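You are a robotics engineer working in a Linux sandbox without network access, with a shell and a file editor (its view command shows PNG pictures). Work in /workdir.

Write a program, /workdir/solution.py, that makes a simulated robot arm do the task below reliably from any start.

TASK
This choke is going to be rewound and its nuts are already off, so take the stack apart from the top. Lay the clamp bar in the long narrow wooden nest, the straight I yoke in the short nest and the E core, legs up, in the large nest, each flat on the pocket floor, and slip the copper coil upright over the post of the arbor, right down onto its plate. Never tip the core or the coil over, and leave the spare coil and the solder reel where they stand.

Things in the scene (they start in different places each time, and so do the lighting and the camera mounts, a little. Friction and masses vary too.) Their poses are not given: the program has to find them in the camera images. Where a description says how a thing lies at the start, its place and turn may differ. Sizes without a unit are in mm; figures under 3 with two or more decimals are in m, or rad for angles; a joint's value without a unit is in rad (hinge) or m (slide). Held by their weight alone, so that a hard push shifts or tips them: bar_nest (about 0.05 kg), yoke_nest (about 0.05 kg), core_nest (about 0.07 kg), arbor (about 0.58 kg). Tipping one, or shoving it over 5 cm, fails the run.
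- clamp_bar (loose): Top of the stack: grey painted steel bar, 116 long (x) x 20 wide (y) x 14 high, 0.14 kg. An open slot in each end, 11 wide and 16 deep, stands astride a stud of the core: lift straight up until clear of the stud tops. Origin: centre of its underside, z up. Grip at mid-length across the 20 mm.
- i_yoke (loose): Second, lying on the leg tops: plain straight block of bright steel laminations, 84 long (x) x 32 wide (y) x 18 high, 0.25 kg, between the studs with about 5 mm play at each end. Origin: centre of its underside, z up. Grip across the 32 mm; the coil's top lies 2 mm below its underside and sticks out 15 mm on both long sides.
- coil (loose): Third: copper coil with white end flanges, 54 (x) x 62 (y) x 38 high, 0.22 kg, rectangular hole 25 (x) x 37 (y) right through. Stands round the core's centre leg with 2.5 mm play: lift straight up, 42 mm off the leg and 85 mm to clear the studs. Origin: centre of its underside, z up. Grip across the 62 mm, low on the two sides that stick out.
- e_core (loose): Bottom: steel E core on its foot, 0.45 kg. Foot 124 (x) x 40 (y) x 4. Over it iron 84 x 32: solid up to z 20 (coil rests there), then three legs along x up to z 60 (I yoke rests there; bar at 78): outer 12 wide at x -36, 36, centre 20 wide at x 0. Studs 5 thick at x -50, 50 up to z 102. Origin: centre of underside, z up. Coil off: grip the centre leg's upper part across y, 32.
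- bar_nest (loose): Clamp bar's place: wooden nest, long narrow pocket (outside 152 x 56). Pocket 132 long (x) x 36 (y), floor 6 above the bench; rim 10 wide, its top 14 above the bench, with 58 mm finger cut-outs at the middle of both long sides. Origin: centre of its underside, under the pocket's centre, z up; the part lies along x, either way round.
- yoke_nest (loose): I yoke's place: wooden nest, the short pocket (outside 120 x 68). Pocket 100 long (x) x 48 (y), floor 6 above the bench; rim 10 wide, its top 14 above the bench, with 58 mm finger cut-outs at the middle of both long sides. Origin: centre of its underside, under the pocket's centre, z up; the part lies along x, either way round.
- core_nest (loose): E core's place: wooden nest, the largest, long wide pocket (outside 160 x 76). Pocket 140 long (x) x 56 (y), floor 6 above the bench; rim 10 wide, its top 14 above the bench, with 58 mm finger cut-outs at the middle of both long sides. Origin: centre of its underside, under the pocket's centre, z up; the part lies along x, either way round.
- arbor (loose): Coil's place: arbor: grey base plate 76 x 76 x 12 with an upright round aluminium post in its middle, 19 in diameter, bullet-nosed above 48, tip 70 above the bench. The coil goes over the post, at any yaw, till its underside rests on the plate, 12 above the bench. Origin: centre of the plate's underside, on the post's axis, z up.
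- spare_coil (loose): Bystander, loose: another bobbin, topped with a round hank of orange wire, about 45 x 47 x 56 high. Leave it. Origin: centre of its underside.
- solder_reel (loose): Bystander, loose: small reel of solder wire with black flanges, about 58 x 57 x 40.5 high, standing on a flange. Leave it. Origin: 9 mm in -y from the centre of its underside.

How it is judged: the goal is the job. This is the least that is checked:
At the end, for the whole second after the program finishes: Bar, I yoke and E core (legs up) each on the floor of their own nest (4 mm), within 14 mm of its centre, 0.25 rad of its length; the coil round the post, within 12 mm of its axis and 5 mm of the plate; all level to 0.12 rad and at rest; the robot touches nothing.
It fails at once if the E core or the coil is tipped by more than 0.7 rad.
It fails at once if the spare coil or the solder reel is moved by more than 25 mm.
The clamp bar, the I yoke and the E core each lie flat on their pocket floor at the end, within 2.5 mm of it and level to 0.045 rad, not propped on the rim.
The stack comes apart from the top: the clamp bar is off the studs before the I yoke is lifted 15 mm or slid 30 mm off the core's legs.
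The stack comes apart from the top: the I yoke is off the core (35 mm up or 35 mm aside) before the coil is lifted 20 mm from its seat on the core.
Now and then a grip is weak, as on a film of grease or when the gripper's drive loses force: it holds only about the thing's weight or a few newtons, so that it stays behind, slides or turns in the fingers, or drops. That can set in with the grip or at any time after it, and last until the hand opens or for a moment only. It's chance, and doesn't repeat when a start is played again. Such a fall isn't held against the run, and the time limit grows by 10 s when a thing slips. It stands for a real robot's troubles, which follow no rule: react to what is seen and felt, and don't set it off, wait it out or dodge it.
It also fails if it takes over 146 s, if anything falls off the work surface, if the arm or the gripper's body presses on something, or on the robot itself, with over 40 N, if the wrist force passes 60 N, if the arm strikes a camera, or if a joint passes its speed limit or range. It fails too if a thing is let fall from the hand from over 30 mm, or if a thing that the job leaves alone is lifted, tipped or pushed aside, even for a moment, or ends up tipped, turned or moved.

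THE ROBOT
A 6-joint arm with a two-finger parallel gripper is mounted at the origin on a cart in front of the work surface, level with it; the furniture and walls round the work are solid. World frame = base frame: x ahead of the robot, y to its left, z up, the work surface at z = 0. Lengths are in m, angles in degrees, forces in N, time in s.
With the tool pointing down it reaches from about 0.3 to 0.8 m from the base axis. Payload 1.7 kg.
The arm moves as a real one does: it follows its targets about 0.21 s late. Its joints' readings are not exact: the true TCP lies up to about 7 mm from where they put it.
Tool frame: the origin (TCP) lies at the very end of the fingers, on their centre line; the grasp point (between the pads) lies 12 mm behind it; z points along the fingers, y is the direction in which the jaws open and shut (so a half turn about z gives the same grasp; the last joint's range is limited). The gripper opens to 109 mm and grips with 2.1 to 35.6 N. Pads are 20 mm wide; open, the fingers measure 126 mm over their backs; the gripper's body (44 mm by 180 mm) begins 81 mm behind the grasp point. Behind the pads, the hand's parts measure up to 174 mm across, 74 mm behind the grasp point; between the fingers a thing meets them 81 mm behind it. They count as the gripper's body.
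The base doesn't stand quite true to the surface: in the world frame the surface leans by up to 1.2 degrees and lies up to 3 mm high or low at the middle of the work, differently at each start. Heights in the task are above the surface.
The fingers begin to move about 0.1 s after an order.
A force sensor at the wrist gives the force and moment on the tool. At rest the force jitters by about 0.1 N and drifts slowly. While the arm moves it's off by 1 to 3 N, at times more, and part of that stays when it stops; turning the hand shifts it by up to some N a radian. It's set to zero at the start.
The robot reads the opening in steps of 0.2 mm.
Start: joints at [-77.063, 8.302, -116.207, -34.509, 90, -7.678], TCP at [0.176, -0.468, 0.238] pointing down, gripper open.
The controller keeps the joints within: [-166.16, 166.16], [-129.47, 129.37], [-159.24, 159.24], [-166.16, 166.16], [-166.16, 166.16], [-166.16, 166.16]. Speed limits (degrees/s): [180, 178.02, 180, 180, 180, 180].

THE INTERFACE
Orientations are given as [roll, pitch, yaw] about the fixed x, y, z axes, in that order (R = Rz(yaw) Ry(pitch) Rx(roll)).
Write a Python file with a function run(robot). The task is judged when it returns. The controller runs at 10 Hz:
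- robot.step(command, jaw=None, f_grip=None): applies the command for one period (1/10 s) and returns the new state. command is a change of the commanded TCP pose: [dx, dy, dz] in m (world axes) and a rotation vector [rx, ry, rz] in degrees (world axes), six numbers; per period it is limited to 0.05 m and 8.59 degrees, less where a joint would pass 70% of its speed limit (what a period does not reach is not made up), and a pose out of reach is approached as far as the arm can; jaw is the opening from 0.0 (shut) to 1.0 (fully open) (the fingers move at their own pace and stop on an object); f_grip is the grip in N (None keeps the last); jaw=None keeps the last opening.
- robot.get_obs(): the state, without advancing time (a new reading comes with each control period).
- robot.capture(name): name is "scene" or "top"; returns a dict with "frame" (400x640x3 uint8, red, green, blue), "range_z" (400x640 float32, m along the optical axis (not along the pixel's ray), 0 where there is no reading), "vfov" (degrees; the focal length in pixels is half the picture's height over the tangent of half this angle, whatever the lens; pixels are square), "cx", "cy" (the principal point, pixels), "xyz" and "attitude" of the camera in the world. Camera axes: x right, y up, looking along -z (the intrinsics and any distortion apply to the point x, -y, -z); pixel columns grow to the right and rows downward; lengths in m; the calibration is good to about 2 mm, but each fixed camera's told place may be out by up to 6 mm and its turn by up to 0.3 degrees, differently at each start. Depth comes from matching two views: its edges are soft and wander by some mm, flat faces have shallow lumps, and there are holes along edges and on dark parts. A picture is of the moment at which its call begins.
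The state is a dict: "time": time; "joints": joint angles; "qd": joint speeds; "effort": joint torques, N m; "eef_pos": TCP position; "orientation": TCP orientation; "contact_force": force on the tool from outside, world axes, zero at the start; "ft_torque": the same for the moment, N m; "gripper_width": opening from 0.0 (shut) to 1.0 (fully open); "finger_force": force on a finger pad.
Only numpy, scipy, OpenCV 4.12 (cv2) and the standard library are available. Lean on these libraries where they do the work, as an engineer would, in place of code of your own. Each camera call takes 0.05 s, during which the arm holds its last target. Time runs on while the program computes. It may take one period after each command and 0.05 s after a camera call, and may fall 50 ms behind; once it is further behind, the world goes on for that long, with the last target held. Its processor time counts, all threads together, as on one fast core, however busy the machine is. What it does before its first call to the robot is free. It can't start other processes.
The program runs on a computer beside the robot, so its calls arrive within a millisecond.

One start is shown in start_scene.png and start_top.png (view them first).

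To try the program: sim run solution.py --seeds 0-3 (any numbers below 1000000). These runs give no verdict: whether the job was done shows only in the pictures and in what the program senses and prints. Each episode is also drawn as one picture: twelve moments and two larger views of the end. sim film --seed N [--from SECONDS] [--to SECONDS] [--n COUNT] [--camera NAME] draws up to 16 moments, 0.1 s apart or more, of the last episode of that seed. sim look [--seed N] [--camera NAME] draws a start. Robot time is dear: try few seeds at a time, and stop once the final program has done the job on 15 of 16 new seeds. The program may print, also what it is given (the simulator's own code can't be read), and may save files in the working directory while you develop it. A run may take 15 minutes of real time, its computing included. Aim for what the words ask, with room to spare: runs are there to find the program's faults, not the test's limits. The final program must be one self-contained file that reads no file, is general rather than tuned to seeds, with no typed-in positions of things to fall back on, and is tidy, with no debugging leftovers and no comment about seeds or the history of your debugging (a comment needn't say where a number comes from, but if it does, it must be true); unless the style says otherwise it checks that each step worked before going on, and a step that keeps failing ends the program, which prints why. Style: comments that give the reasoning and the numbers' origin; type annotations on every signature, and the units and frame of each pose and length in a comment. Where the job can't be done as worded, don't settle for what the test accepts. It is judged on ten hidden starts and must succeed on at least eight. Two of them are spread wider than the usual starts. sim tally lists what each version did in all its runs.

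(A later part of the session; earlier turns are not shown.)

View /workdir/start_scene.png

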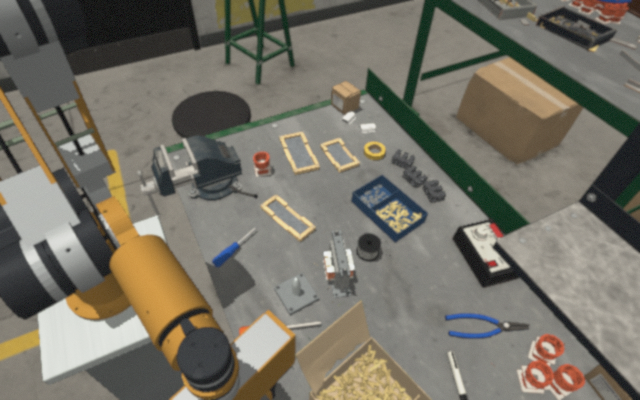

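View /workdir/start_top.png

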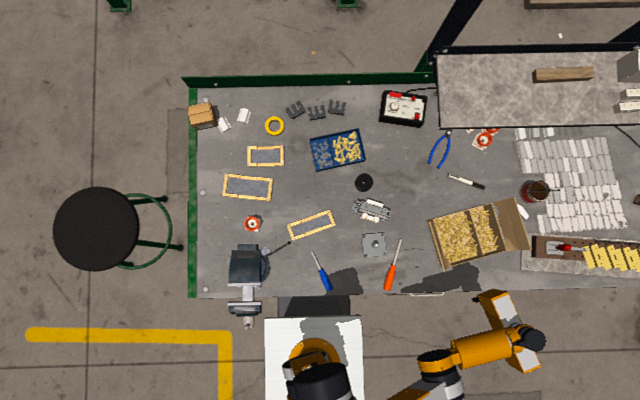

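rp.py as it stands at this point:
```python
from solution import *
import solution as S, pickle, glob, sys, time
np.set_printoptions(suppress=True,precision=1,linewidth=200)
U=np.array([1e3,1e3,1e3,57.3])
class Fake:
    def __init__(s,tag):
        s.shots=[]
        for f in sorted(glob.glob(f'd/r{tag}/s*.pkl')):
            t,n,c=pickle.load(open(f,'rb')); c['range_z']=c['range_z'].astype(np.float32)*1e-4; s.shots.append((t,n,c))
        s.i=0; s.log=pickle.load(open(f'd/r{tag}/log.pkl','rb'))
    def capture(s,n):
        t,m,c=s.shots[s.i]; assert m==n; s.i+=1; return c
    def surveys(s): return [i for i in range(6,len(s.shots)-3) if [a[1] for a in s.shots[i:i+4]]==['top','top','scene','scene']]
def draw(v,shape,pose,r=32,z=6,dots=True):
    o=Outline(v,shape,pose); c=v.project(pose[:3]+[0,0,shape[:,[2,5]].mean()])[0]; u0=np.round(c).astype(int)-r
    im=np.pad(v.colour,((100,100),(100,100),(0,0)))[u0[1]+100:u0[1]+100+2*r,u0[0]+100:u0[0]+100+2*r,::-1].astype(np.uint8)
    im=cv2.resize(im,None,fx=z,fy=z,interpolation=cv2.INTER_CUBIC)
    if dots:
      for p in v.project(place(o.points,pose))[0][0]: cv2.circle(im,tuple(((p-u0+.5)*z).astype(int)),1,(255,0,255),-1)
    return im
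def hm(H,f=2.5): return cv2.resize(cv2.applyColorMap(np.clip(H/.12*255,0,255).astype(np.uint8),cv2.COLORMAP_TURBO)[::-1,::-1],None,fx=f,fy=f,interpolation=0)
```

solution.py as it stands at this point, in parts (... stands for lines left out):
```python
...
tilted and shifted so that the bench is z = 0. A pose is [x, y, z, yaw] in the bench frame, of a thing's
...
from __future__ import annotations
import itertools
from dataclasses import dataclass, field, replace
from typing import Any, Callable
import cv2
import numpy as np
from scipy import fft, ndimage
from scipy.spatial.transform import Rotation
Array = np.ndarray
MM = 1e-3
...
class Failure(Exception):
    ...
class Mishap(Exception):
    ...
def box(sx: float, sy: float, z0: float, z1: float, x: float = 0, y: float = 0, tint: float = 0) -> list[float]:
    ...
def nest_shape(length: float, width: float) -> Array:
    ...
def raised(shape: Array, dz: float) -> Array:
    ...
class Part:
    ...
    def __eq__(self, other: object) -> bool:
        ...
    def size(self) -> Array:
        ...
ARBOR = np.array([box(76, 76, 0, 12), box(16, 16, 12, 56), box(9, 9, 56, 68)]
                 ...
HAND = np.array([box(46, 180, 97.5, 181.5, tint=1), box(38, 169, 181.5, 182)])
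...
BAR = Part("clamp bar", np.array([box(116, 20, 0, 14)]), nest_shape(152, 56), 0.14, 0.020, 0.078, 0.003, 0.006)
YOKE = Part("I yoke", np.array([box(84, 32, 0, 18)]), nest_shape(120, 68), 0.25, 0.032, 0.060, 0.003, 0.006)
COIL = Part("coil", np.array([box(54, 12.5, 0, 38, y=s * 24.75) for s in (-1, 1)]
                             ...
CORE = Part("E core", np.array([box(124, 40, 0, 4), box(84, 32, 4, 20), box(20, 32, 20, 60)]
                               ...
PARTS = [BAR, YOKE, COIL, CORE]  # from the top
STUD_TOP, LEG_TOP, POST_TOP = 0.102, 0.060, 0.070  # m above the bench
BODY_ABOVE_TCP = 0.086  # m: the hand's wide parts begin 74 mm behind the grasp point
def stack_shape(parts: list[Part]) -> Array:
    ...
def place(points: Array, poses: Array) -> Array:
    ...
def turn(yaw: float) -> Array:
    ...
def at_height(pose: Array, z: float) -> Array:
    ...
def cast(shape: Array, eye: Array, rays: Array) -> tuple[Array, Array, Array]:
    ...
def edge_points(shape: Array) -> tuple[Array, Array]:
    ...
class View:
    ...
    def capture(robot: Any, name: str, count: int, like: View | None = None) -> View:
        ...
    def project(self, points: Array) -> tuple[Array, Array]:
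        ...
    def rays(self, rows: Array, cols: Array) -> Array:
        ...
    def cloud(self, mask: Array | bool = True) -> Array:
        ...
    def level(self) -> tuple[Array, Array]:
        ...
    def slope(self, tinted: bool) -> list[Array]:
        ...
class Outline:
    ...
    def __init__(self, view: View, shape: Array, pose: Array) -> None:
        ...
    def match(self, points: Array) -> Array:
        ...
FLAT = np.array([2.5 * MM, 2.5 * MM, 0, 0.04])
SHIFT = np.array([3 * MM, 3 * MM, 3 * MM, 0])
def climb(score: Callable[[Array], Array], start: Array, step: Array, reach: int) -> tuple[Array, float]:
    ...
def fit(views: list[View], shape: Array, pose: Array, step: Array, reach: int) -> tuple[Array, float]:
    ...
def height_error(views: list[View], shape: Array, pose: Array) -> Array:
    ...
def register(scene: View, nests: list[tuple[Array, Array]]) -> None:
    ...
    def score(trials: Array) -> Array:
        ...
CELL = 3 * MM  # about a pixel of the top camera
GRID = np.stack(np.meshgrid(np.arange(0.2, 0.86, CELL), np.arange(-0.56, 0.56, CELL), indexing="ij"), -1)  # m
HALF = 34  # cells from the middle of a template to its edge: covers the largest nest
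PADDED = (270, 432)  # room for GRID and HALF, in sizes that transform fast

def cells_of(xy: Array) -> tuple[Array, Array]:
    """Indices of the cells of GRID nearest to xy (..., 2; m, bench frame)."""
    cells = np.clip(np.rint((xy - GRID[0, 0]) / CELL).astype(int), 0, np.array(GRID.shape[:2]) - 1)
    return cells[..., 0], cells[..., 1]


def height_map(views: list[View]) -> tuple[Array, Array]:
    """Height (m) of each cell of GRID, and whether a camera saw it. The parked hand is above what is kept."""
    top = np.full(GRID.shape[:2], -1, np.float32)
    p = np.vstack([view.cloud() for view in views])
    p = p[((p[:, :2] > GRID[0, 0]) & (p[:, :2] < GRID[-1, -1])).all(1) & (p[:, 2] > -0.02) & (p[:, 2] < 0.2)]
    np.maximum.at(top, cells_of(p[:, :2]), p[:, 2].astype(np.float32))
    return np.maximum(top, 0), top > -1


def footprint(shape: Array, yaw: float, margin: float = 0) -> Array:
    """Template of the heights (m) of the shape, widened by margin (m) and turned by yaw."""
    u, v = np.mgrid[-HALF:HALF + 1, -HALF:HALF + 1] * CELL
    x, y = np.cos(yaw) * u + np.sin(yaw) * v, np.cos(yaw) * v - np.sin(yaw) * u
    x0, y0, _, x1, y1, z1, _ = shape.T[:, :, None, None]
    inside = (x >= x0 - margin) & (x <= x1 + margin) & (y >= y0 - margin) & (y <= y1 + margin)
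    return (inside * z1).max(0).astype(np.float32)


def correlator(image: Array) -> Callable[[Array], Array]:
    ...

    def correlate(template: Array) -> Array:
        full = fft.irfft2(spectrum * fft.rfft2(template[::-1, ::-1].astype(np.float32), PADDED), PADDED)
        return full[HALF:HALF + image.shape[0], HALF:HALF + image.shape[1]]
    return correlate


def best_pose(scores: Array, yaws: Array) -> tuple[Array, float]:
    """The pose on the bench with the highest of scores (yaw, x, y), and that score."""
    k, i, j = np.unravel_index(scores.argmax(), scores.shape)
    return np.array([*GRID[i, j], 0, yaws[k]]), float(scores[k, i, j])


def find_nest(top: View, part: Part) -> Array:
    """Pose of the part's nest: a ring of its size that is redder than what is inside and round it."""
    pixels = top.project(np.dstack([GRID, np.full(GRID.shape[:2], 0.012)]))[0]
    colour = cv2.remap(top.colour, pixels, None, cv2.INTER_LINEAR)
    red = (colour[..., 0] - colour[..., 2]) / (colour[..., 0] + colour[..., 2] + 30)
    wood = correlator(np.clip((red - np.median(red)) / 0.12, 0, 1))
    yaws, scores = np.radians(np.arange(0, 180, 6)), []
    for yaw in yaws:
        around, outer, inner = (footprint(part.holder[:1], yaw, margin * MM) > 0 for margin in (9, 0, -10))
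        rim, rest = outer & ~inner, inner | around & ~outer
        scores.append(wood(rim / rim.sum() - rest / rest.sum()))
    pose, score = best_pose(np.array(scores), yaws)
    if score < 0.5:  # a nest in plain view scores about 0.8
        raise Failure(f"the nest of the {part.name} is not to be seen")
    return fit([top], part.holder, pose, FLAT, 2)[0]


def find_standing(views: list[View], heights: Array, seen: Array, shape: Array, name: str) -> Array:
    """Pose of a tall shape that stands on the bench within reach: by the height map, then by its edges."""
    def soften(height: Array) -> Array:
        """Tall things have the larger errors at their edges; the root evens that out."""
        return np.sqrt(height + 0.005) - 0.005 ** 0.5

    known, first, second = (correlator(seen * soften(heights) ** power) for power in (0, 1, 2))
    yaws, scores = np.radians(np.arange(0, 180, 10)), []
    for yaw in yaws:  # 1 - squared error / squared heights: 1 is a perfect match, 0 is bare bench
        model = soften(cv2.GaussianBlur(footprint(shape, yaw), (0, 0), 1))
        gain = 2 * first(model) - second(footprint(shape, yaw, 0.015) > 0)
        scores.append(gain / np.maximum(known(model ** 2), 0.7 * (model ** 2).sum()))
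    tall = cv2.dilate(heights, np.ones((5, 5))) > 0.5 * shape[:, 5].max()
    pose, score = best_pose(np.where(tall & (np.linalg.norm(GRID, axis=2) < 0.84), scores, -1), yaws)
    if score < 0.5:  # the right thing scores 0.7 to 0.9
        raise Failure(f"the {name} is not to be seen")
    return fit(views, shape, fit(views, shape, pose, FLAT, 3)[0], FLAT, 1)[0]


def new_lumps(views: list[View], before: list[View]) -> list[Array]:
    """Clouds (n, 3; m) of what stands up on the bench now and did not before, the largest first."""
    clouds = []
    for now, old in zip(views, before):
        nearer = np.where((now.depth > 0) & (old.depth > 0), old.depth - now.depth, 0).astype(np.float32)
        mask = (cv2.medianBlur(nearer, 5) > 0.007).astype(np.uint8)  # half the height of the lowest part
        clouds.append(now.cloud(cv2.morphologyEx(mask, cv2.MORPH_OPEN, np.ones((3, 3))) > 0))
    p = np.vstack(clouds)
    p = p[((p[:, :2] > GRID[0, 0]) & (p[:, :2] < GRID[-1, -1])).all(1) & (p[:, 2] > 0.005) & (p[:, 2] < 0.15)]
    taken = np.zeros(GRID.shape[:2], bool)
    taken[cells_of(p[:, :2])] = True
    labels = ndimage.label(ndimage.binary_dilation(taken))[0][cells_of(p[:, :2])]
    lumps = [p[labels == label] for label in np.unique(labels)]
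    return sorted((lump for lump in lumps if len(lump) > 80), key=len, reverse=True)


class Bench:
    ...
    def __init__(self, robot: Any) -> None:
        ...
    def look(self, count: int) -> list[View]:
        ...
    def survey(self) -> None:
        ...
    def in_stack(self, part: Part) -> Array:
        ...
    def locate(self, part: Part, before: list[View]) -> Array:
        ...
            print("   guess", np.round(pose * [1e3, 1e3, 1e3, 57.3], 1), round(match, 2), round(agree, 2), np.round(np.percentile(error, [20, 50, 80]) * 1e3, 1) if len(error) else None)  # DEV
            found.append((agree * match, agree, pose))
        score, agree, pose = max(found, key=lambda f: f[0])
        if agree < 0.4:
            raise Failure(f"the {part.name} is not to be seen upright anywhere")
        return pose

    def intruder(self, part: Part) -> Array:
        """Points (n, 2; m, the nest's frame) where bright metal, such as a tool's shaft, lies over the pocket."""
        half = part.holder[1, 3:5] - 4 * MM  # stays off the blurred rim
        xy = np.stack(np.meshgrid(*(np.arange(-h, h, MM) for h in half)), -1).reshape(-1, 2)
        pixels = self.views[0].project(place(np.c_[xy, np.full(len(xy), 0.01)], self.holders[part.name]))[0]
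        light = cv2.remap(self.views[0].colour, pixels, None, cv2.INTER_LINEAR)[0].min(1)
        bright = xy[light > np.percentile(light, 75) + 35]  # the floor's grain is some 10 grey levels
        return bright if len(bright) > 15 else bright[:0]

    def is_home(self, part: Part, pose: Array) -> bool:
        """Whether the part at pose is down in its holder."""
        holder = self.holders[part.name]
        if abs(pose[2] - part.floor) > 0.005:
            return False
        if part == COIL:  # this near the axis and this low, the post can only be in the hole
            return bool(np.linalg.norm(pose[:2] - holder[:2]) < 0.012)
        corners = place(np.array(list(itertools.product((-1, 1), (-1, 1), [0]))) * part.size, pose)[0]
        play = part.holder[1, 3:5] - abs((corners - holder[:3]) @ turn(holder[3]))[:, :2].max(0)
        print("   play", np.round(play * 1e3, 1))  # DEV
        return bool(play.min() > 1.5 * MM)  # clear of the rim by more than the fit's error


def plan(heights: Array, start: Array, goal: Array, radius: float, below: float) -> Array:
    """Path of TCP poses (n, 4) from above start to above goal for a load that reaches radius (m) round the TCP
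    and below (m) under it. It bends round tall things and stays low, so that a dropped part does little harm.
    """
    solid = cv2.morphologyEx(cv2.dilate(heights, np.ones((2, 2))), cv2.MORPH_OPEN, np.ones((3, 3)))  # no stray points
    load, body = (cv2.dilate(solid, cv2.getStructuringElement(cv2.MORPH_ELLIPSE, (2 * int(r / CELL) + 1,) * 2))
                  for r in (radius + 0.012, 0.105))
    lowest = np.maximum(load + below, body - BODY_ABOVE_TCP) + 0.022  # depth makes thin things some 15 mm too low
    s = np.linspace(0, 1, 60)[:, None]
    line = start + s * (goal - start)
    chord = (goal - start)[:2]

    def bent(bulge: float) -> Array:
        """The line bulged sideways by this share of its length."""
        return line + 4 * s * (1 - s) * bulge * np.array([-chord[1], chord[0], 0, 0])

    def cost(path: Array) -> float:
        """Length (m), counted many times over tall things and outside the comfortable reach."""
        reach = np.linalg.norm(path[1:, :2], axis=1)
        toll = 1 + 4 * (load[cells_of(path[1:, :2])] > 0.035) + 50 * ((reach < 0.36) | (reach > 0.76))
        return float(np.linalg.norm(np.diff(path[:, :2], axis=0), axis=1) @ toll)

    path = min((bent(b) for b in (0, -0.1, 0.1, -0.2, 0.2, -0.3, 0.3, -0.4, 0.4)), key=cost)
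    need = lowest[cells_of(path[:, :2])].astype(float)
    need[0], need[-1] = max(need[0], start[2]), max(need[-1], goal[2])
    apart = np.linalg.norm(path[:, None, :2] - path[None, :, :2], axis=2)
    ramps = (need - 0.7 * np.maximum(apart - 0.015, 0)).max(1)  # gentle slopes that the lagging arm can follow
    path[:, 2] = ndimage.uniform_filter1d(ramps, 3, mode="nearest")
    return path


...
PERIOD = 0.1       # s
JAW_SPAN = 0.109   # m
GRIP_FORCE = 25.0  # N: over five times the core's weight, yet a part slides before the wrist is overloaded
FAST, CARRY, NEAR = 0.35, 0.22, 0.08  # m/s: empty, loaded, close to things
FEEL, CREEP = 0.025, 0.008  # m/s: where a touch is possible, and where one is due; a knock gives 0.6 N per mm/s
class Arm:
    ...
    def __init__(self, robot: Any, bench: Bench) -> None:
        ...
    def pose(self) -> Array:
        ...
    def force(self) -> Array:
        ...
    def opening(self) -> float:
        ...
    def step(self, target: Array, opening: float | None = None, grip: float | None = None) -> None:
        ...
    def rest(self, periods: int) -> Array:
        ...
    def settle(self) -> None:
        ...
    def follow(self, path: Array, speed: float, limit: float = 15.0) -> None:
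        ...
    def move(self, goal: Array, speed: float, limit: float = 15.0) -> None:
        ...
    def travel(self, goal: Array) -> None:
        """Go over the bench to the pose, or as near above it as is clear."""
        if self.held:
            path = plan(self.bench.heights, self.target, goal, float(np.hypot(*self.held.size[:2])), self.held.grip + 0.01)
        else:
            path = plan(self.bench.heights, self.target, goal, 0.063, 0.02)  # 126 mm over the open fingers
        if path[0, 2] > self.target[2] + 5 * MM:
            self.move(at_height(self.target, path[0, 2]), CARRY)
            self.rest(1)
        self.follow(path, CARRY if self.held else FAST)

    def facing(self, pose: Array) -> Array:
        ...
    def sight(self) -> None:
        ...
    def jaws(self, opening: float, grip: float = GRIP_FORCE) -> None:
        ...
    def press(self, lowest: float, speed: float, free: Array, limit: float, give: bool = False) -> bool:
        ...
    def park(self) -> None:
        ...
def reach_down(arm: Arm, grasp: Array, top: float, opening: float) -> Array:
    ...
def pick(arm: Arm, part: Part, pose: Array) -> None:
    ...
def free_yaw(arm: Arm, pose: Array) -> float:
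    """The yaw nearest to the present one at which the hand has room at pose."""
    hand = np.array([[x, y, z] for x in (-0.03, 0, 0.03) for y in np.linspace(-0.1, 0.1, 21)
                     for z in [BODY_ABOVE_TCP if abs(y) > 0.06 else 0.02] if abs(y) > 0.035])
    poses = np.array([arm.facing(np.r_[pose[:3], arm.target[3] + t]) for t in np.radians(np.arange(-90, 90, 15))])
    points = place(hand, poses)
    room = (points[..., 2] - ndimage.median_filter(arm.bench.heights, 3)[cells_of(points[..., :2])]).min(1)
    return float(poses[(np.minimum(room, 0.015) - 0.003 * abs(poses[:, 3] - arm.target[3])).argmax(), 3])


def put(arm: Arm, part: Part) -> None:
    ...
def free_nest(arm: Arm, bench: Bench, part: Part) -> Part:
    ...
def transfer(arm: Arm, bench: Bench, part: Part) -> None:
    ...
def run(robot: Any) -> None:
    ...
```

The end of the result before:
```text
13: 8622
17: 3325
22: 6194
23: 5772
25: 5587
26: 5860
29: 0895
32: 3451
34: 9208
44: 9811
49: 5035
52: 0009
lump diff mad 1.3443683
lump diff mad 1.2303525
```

```bash
cd /workdir; python3 - <<'E'
s=open('solution.py').read()
def between(a,b,new):
    global s
    i=s.index(a); j=s.index(b,i); s=s[:i]+new+s[j:]
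between("def height_map(","def footprint(",'''def on_grid(points: Array) -> Array:
    """Those of the points (n, 3; m, bench frame) that lie over GRID and below the parked hand."""
    return points[((points > [*GRID[0, 0], -0.02]) & (points < [*GRID[-1, -1], 0.2])).all(1)]


def height_map(views: list[View]) -> tuple[Array, Array]:
    """Height (m) of each cell of GRID, and whether a camera saw it."""
    top, side = (on_grid(view.cloud()) for view in views)
    heights = np.full(GRID.shape[:2], -1, np.float32)
    np.maximum.at(heights, cells_of(top[:, :2]), top[:, 2].astype(np.float32))
    # Behind each tall thing the oblique view strews points in mid-air, where the top camera sees little or nothing.
    side = side[side[:, 2] < 0.006 + 2.5 * cv2.dilate(np.maximum(heights, 0), np.ones((3, 3)))[cells_of(side[:, :2])]]
    np.maximum.at(heights, cells_of(side[:, :2]), side[:, 2].astype(np.float32))
    return np.maximum(heights, 0), heights > -1


''')
between("def best_pose(","def find_nest(",'''def best_poses(scores: Array, yaws: Array, count: int) -> list[tuple[Array, float]]:
    """The poses on the bench, 30 mm apart or more, with the highest of scores (yaw, x, y), and those scores."""
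    best, found = scores.max(0), []
    for _ in range(count):
        i, j = np.unravel_index(best.argmax(), best.shape)
        found.append((np.array([*GRID[i, j], 0, yaws[scores[:, i, j].argmax()]]), float(best[i, j])))
        best[np.linalg.norm(GRID - GRID[i, j], axis=2) < 0.03] = -np.inf
    return found


''')
s=s.replace("pose, score = best_pose(np.array(scores), yaws)","pose, score = best_poses(np.array(scores), yaws, 1)[0]")
between("    tall = cv2.dilate(heights","def new_lumps",'''    tall = cv2.dilate(heights, np.ones((5, 5))) > 0.5 * shape[:, 5].max()
    found = []
    for pose, score in best_poses(np.where(tall & (np.linalg.norm(GRID, axis=2) < 0.84), scores, -1), yaws, 4):
        pose, match = fit(views, shape, pose, FLAT, 3)
        found.append((score + 2 * match, pose))
        print("   cand", name, np.round(pose * [1e3, 1e3, 1e3, 57.3], 1), round(score, 2), round(match, 2))  # DEV
    score, pose = max(found, key=lambda f: f[0])
    if score < 0.9:
        raise Failure(f"the {name} is not to be seen")
    return fit(views, shape, pose, FLAT, 1)[0]


''')
s=s.replace('''    p = np.vstack(clouds)
    p = p[((p[:, :2] > GRID[0, 0]) & (p[:, :2] < GRID[-1, -1])).all(1) & (p[:, 2] > 0.005) & (p[:, 2] < 0.15)]
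''','''    p = on_grid(np.vstack(clouds))
    p = p[p[:, 2] > 0.005]
''')
between("    def intruder(","    def is_home(",'''    def intruder(self, part: Part) -> Array:
        """Points (n, 2; m, the nest's frame) of a bright rod, such as a tool's shaft, that lies across the nest."""
        half = part.holder[0, 4]
        xy = np.stack(np.meshgrid(np.arange(-42, 43) * MM, np.arange(-half, half, MM)), -1)
        points = place(np.c_[xy.reshape(-1, 2), np.full(xy.size // 2, 0.012)], self.holders[part.name])
        pixels = self.views[0].project(points)[0].reshape(xy.shape)
        light = cv2.remap(self.views[0].colour, pixels, None, cv2.INTER_LINEAR).min(2)
        light = cv2.blur(light, (1, 3))
        ridge = light[:, 7:-7] - np.maximum(light[:, :-14], light[:, 14:]) > 18  # brighter than 7 mm to either side
        labels, count = ndimage.label(ridge)
        rods = [xy[:, 7:-7][labels == label] for label in range(1, count + 1)]
        return np.vstack([np.empty((0, 2))] + [rod for rod in rods if np.ptp(rod[:, 1]) > 0.01])

    def obstacles(self) -> Array:
        """The height map (m) without stray points, and with the studs and the post, which are too thin for it."""
        solid = cv2.morphologyEx(cv2.dilate(self.heights, np.ones((2, 2))), cv2.MORPH_OPEN, np.ones((3, 3)))
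        solid = np.pad(solid, HALF)
        for shape, pose in ((CORE.shape, self.stack), (ARBOR, self.holders[COIL.name])):
            i, j = cells_of(pose[:2])
            patch = solid[i:i + 2 * HALF + 1, j:j + 2 * HALF + 1]
            np.maximum(patch, footprint(shape, pose[3], CELL), out=patch)
        return solid[HALF:-HALF, HALF:-HALF]

''')
s=s.replace("def plan(heights: Array,","def plan(solid: Array,")
between("    solid = cv2.morphologyEx(cv2.dilate(heights","    load, body","")
s=s.replace("plan(arm.bench.heights","XX").replace("plan(self.bench.heights","plan(self.bench.obstacles()")
s=s.replace("ndimage.median_filter(arm.bench.heights, 3)","arm.bench.obstacles()")
open('solution.py','w').write(s)
E
cat > t7.py <<'E'
from rp import *
I=[];J=[]
for d in sorted(glob.glob('d/r*')):
    tag=d[3:]; F=Fake(tag); print(tag); t=time.process_time(); b=Bench(F); 
    print('   intr',[(len(q),q.min(0)*1e3,q.max(0)*1e3) for q in [b.intruder(p) for p in (BAR,YOKE,CORE)] if len(q)],round(time.process_time()-t,1))
    h=b.holders['coil']; print('   top/scene',[(fit([v],ARBOR,h,FLAT,2)[0]-h)*U for v in b.views],[(fit([v],stack_shape(PARTS),b.stack,FLAT,2)[0]-b.stack)*U for v in b.views])
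    J.append(np.hstack([draw(b.views[0],ARBOR,h,24,5),draw(b.views[1],ARBOR,h,30,4)]))
    if tag in('6246','7357'): I.append(hm(b.obstacles()))
while len(J)%4: J.append(J[0]*0)
cv2.imwrite('d/o.png',np.vstack([np.hstack(J[i:i+4]) for i in range(0,len(J),4)])); cv2.imwrite('d/H.png',np.hstack(I))
E
python3 t7.py
```

View /workdir/d/o.png

View /workdir/d/H.png

```text
0009
   cand stack [ 594.3 -337.4    0.   151.4] 0.88 0.35
   cand stack [ 449.8 -421.7    0.   100.8] 0.57 0.06
   cand stack [685.8 120.8   0.  127.7] 0.56 0.14
   cand stack [ 450.  -463.5    0.    -9.9] 0.55 0.03
   cand arbor [693.7 133.1   0.   73.6] 0.77 0.28
   cand arbor [ 274.8 -262.3    0.    25.3] 0.57 0.13
   cand arbor [394.6  64.9   0.  -10.3] 0.52 0.11
   cand arbor [ 232.8 -257.     0.    62.4] 0.49 0.11
   intr [] 1.2
   top/scene [array([0., 0., 0., 0.]), array([ 0. , -1.3,  0. ,  1. ])] [array([0.2, 0.2, 0. , 0.1]), array([-0.2, -0.3,  0. , -0.1])]
0895
   cand stack [ 578.5 -281.2    0.    69.3] 0.88 0.38
   cand stack [ 436.3 -292.7    0.    22.8] 0.58 0.13
   cand stack [ 448.4 -486.5    0.   147. ] 0.55 0.04
   cand stack [203.4 222.7   0.   78.4] 0.54 0.23
   cand arbor [ 447.9 -297.4    0.    78.2] 0.69 0.29
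   cand arbor [389.3  76.8   0.   15.2] 0.42 0.11
   cand arbor [446.8 208.8   0.   83.3] 0.38 0.19
   cand arbor [ 570.2 -169.4    0.    16.4] 0.37 0.19
   intr [] 0.9
   top/scene [array([ 0.9, -0.2,  0. , -0.1]), array([-0.5,  0.3,  0. ,  2.6])] [array([ 0.3, -0.6,  0. ,  0.6]), array([0. , 0. , 0. , 0.1])]
2108
   cand stack [ 607.4 -252.3    0.    88.4] 0.88 0.37
   cand stack [ 447.5 -494.8    0.   142.3] 0.56 0.04
   cand stack [ 345.5 -412.8    0.    25.8] 0.54 0.05
   cand stack [ 468.1 -505.     0.   104.9] 0.53 0.05
   cand arbor [492.4 254.3   0.   11. ] 0.85 0.29
   cand arbor [ 268.9 -260.7    0.    48.2] 0.61 0.15
   cand arbor [ 490.5 -300.7    0.    66. ] 0.44 0.08
   cand arbor [ 552.8 -126.7    0.    16.4] 0.39 0.18
   intr [] 0.9
   top/scene [array([0.6, 0. , 0. , 0. ]), array([-0.5,  0.2,  0. , -0.6])] [array([-0.9, -2.5,  0. ,  1.4]), array([0.3, 0.5, 0. , 0.3])]
3325
   cand stack [ 595.4 -244.9    0.    88.6] 0.9 0.39
   cand stack [ 441.2 -455.6    0.     0.9] 0.56 0.03
   cand stack [202.2 216.7   0.   96.6] 0.54 0.18
   cand stack [ 339.9 -405.8    0.    29.4] 0.54 0.07
   cand arbor [564.4 110.3   0.   72.4] 0.84 0.37
   cand arbor [ 452.6 -293.6    0.    26.3] 0.56 0.08
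   cand arbor [ 242.3 -244.2    0.    30.7] 0.52 0.1
   cand arbor [386.6  78.3   0.   11.7] 0.39 0.1
   intr [] 1.0
   top/scene [array([ 0.3,  0.3,  0. , -0.4]), array([ 0. , -1.6,  0. , -1.9])] [array([ 0. ,  0. ,  0. , -0.4]), array([0., 0., 0., 0.])]
3451
   cand stack [ 553.1 -168.7    0.   115.4] 0.91 0.39
   cand stack [ 462.6 -288.7    0.    62.8] 0.62 0.15
   cand stack [ 445.  -475.7    0.   151.6] 0.57 0.06
   cand stack [484.6 364.9   0.   43.8] 0.54 0.16
   cand arbor [490.5 365.4   0.    0.4] 0.9 0.39
   cand arbor [ 289.6 -232.9    0.    13.3] 0.55 0.15
   cand arbor [391.5  86.4   0.   -0.7] 0.46 0.11
   cand arbor [ 259.1 -228.6    0.     1.7] 0.45 0.12
   intr [] 1.0
   top/scene [array([-0.2, -2.3,  0. ,  1. ]), array([ 0.6,  1.6,  0. , -0.3])] [array([ 0. ,  0.6,  0. , -0.7]), array([ 0. , -0.2,  0. ,  0.3])]
3464
   cand stack [ 579.4 -184.5    0.   133.2] 0.88 0.35
   cand stack [ 500.4 -280.9    0.    73.4] 0.64 0.16
   cand stack [210.  208.6   0.   88.6] 0.61 0.22
   cand stack [ 349.7 -408.5    0.    31.9] 0.58 0.09
   cand arbor [586.7 307.9   0.    4. ] 0.85 0.37
   cand arbor [ 248.9 -248.4    0.    30.5] 0.49 0.12
   cand arbor [395.   79.4   0.   39.9] 0.4 0.13
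   cand arbor [596.6 325.8   0.   30.7] 0.38 0.23
   intr [] 0.8
   top/scene [array([3.1, 0.6, 0. , 1.3]), array([ 0. , -1.4,  0. ,  0.7])] [array([ 0.9,  0.9,  0. , -1.1]), array([-0.5, -0.5,  0. ,  0.7])]
5000
   cand stack [ 583.6 -342.7    0.    79.7] 0.86 0.36
   cand stack [ 337.5 -504.2    0.   103.3] 0.6 0.05
   cand stack [ 444.9 -422.7    0.   104.6] 0.54 0.08
   cand stack [ 441.4 -452.1    0.    36.3] 0.53 0.04
   cand arbor [ 519.8 -143.1    0.    88.3] 0.88 0.29
   cand arbor [ 269.8 -250.1    0.    25.7] 0.59 0.13
   cand arbor [604.  341.    0.   10.9] 0.43 0.24
   cand arbor [ 706.5 -241.7    0.    35. ] 0.38 0.2
   intr [] 0.9
   top/scene [array([-3.3,  4.5,  0. , -0.1]), array([-0.2, -0.2,  0. ,  0. ])] [array([0. , 0.9, 0. , 0.6]), array([ 0.2, -0.3,  0. , -0.3])]
5035
   cand stack [ 646.7 -305.8    0.   101. ] 0.9 0.34
   cand stack [201.5 213.7   0.   93. ] 0.61 0.23
   cand stack [ 438.3 -415.4    0.   120.3] 0.55 0.08
   cand stack [ 448.3 -489.     0.   145.6] 0.55 0.04
   cand arbor [ 528.9 -329.2    0.     2. ] 0.86 0.3
   cand arbor [ 261.8 -237.5    0.     5. ] 0.56 0.18
   cand arbor [ 301.5 -271.7    0.    33.7] 0.42 0.15
   cand arbor [397.2  71.    0.   60.5] 0.41 0.1
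   intr [] 0.8
   top/scene [array([-0.8,  1.2,  0. , -2. ]), array([ 0.3, -0.2,  0. ,  0.9])] [array([ 0.2,  0. ,  0. , -0.1]), array([ 0. , -0.9,  0. ,  0.3])]
5587
   cand stack [ 565.5 -359.     0.   100.4] 0.89 0.32
   cand stack [ 350.7 -530.7    0.   168.6] 0.65 0.03
   cand stack [ 454.  -467.2    0.   100.8] 0.54 0.06
   cand stack [471.6 362.4   0.  121.7] 0.53 0.18
   cand arbor [474.  353.4   0.   90.7] 0.89 0.39
   cand arbor [ 266.3 -261.9    0.    29.9] 0.52 0.15
   cand arbor [ 231.7 -265.4    0.    -0.7] 0.5 0.11
   cand arbor [ 311.4 -284.1    0.    68.4] 0.49 0.12
   intr [] 0.9
   top/scene [array([0.2, 0. , 0. , 0.6]), array([ 0. , -1.9,  0. , -1.4])] [array([-0.2,  0.8,  0. ,  0.7]), array([-0.6, -0.6,  0. , -0.6])]
5772
   cand stack [ 569.2 -296.7    0.    90.7] 0.88 0.32
   cand stack [207.  210.7   0.   89. ] 0.63 0.21
   cand stack [ 339.8 -415.     0.    21.6] 0.54 0.08
   cand stack [ 443.6 -453.2    0.    45.4] 0.53 0.04
   cand arbor [649.9 205.3   0.   85.6] 0.86 0.28
   cand arbor [ 271.8 -260.3    0.    20.7] 0.64 0.11
   cand arbor [575.9  34.4   0.   72.1] 0.39 0.21
   cand arbor [392.   76.8   0.   26.2] 0.38 0.1
   intr [] 0.8
   top/scene [array([ 3.4,  0.3,  0. , -0.1]), array([ 0. , -1.7,  0. ,  0.1])] [array([-1.4,  0.6,  0. , -1. ]), array([ 0.2,  0.2,  0. , -0.1])]
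5860
   cand stack [ 595.4 -256.4    0.   108.1] 0.88 0.36
   cand stack [ 455.6 -277.7    0.   127.7] 0.58 0.13
   cand stack [ 440.1 -485.2    0.   151.7] 0.57 0.04
   cand stack [ 422.6 -459.5    0.    35.2] 0.54 0.04
   cand arbor [ 461.6 -266.2    0.    81. ] 0.73 0.3
   cand arbor [ 254.5 -271.7    0.    76.1] 0.56 0.17
   cand arbor [386.8  77.3   0.   71.8] 0.46 0.12
   cand arbor [473.9 193.3   0.   40.7] 0.38 0.17
   intr [] 0.8
   top/scene [array([ 1.1, -0.3,  0. ,  0.1]), array([0. , 0.5, 0. , 0. ])] [array([0.2, 0. , 0. , 0. ]), array([-0.6, -0.5,  0. , -0.3])]
6194
   cand stack [ 592.6 -328.4    0.   138.4] 0.88 0.37
   cand stack [203.1 210.7   0.   89.3] 0.6 0.23
   cand stack [ 449.  -236.     0.    61.7] 0.53 0.17
   cand stack [ 428.1 -472.2    0.    -8.6] 0.52 0.04
   cand arbor [ 444.6 -236.8    0.    11.3] 0.86 0.38
   cand arbor [ 277.7 -268.     0.    27.2] 0.58 0.13
   cand arbor [389.5  73.6   0.   15.4] 0.44 0.12
   cand arbor [ 578.4 -160.9    0.    33.7] 0.41 0.19
   intr [(28, array([ 31., -38.]), array([ 35., -28.]))] 0.8
   top/scene [array([0.3, 0.6, 0. , 0.6]), array([-0.2, -0.3,  0. , -0.6])] [array([-0.2,  0.2,  0. , -0.1]), array([ 0.3, -0.3,  0. , -0.1])]
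6246
   cand stack [ 598.4 -243.1    0.   113. ] 0.88 0.36
   cand stack [ 460.8 -288.9    0.    62.9] 0.59 0.14
   cand stack [ 442.  -487.7    0.   152.4] 0.55 0.05
   cand stack [ 459.3 -493.1    0.   103.3] 0.5 0.06
   cand arbor [ 457.7 -289.1    0.    18.4] 0.71 0.33
   cand arbor [ 252.4 -268.7    0.     1.5] 0.62 0.13
   cand arbor [389.3  73.3   0.   59.3] 0.52 0.13
   cand arbor [606.8 305.3   0.   62.4] 0.43 0.19
   intr [] 0.8
   top/scene [array([ 0.6,  0.3,  0. , -0.3]), array([-0.6, -0.5,  0. ,  0. ])] [array([0.5, 0.9, 0. , 0.3]), array([-0.5, -0.5,  0. ,  0.3])]
7357
   cand stack [ 550.7 -287.2    0.   128. ] 0.91 0.37
   cand stack [204.7 203.5   0.   88.9] 0.6 0.23
   cand stack [ 447.5 -446.9    0.    13.8] 0.55 0.04
   cand stack [ 443.7 -487.6    0.   152.4] 0.55 0.05
   cand arbor [508.5 336.4   0.   87.3] 0.84 0.35
   cand arbor [ 278.1 -262.8    0.    27.2] 0.57 0.12
   cand arbor [ 343.5 -325.9    0.     2.4] 0.53 0.13
   cand arbor [446.3 136.5   0.   14.9] 0.48 0.18
   intr [(234, array([  0., -29.]), array([15., 33.]))] 1.0
   top/scene [array([-0.3, -3.3,  0. ,  0. ]), array([0.3, 0.5, 0. , 0.1])] [array([0. , 0.2, 0. , 0. ]), array([-0.3,  0. ,  0. ,  0.1])]
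8622
   cand stack [ 566.5 -273.8    0.   155.9] 0.9 0.38
   cand stack [207.7 216.7   0.   89.7] 0.66 0.21
   cand stack [ 450.4 -487.7    0.   150.3] 0.55 0.05
   cand stack [ 554.7 -268.3    0.   155.5] 0.53 0.32
   cand arbor [ 557.5 -378.6    0.    86.6] 0.88 0.33
   cand arbor [ 286.2 -249.3    0.    25.6] 0.58 0.13
   cand arbor [396.3  77.8   0.   17.3] 0.47 0.11
   cand arbor [ 260.4 -241.2    0.    78.3] 0.46 0.09
   intr [] 1.3
   top/scene [array([ 0.8, -0.2,  0. , -0.3]), array([-0.5,  0.3,  0. ,  0.1])] [array([0.3, 0.5, 0. , 0.1]), array([-1.1, -0.2,  0. ,  0.3])]
9208
   cand stack [ 588.4 -180.6    0.    87.1] 0.89 0.38
   cand stack [203.2 210.7   0.   96.2] 0.58 0.19
   cand stack [ 436.2 -448.     0.    33.3] 0.56 0.05
   cand stack [428.9  65.2   0.  153.6] 0.55 0.14
   cand arbor [444.3  49.8   0.   49.3] 0.74 0.23
   cand arbor [ 300.7 -282.8    0.    64.7] 0.46 0.1
   cand arbor [ 256.7 -247.9    0.     3.3] 0.44 0.11
   cand arbor [331.1  32.    0.   77.4] 0.37 0.2
   intr [] 1.1
   top/scene [array([-1.1,  3. ,  0. , -4.7]), array([ 0.8,  2.2,  0. , -8.5])] [array([-0.5,  1.6,  0. ,  1.1]), array([ 0.5, -0.2,  0. , -0.6])]
9811
   cand stack [ 628.9 -318.6    0.   110.4] 0.87 0.31
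   cand stack [203.3 210.7   0.   94.7] 0.64 0.23
   cand stack [ 455.9 -428.1    0.   100.8] 0.57 0.07
   cand stack [ 446.8 -465.6    0.    50.7] 0.52 0.04
   cand arbor [495.9 281.8   0.   72.9] 0.86 0.3
   cand arbor [ 296.9 -263.     0.    28. ] 0.5 0.12
   cand arbor [396.7  77.3   0.   19.6] 0.46 0.12
   cand arbor [454.6 174.9   0.   64. ] 0.44 0.25
   intr [] 0.9
   top/scene [array([ 0.2, -0.2,  0. ,  0.1]), array([-0.3,  0.3,  0. , -0.3])] [array([ 0. , -0.2,  0. ,  0. ]), array([ 0.2,  0.2,  0. , -0.1])]
```

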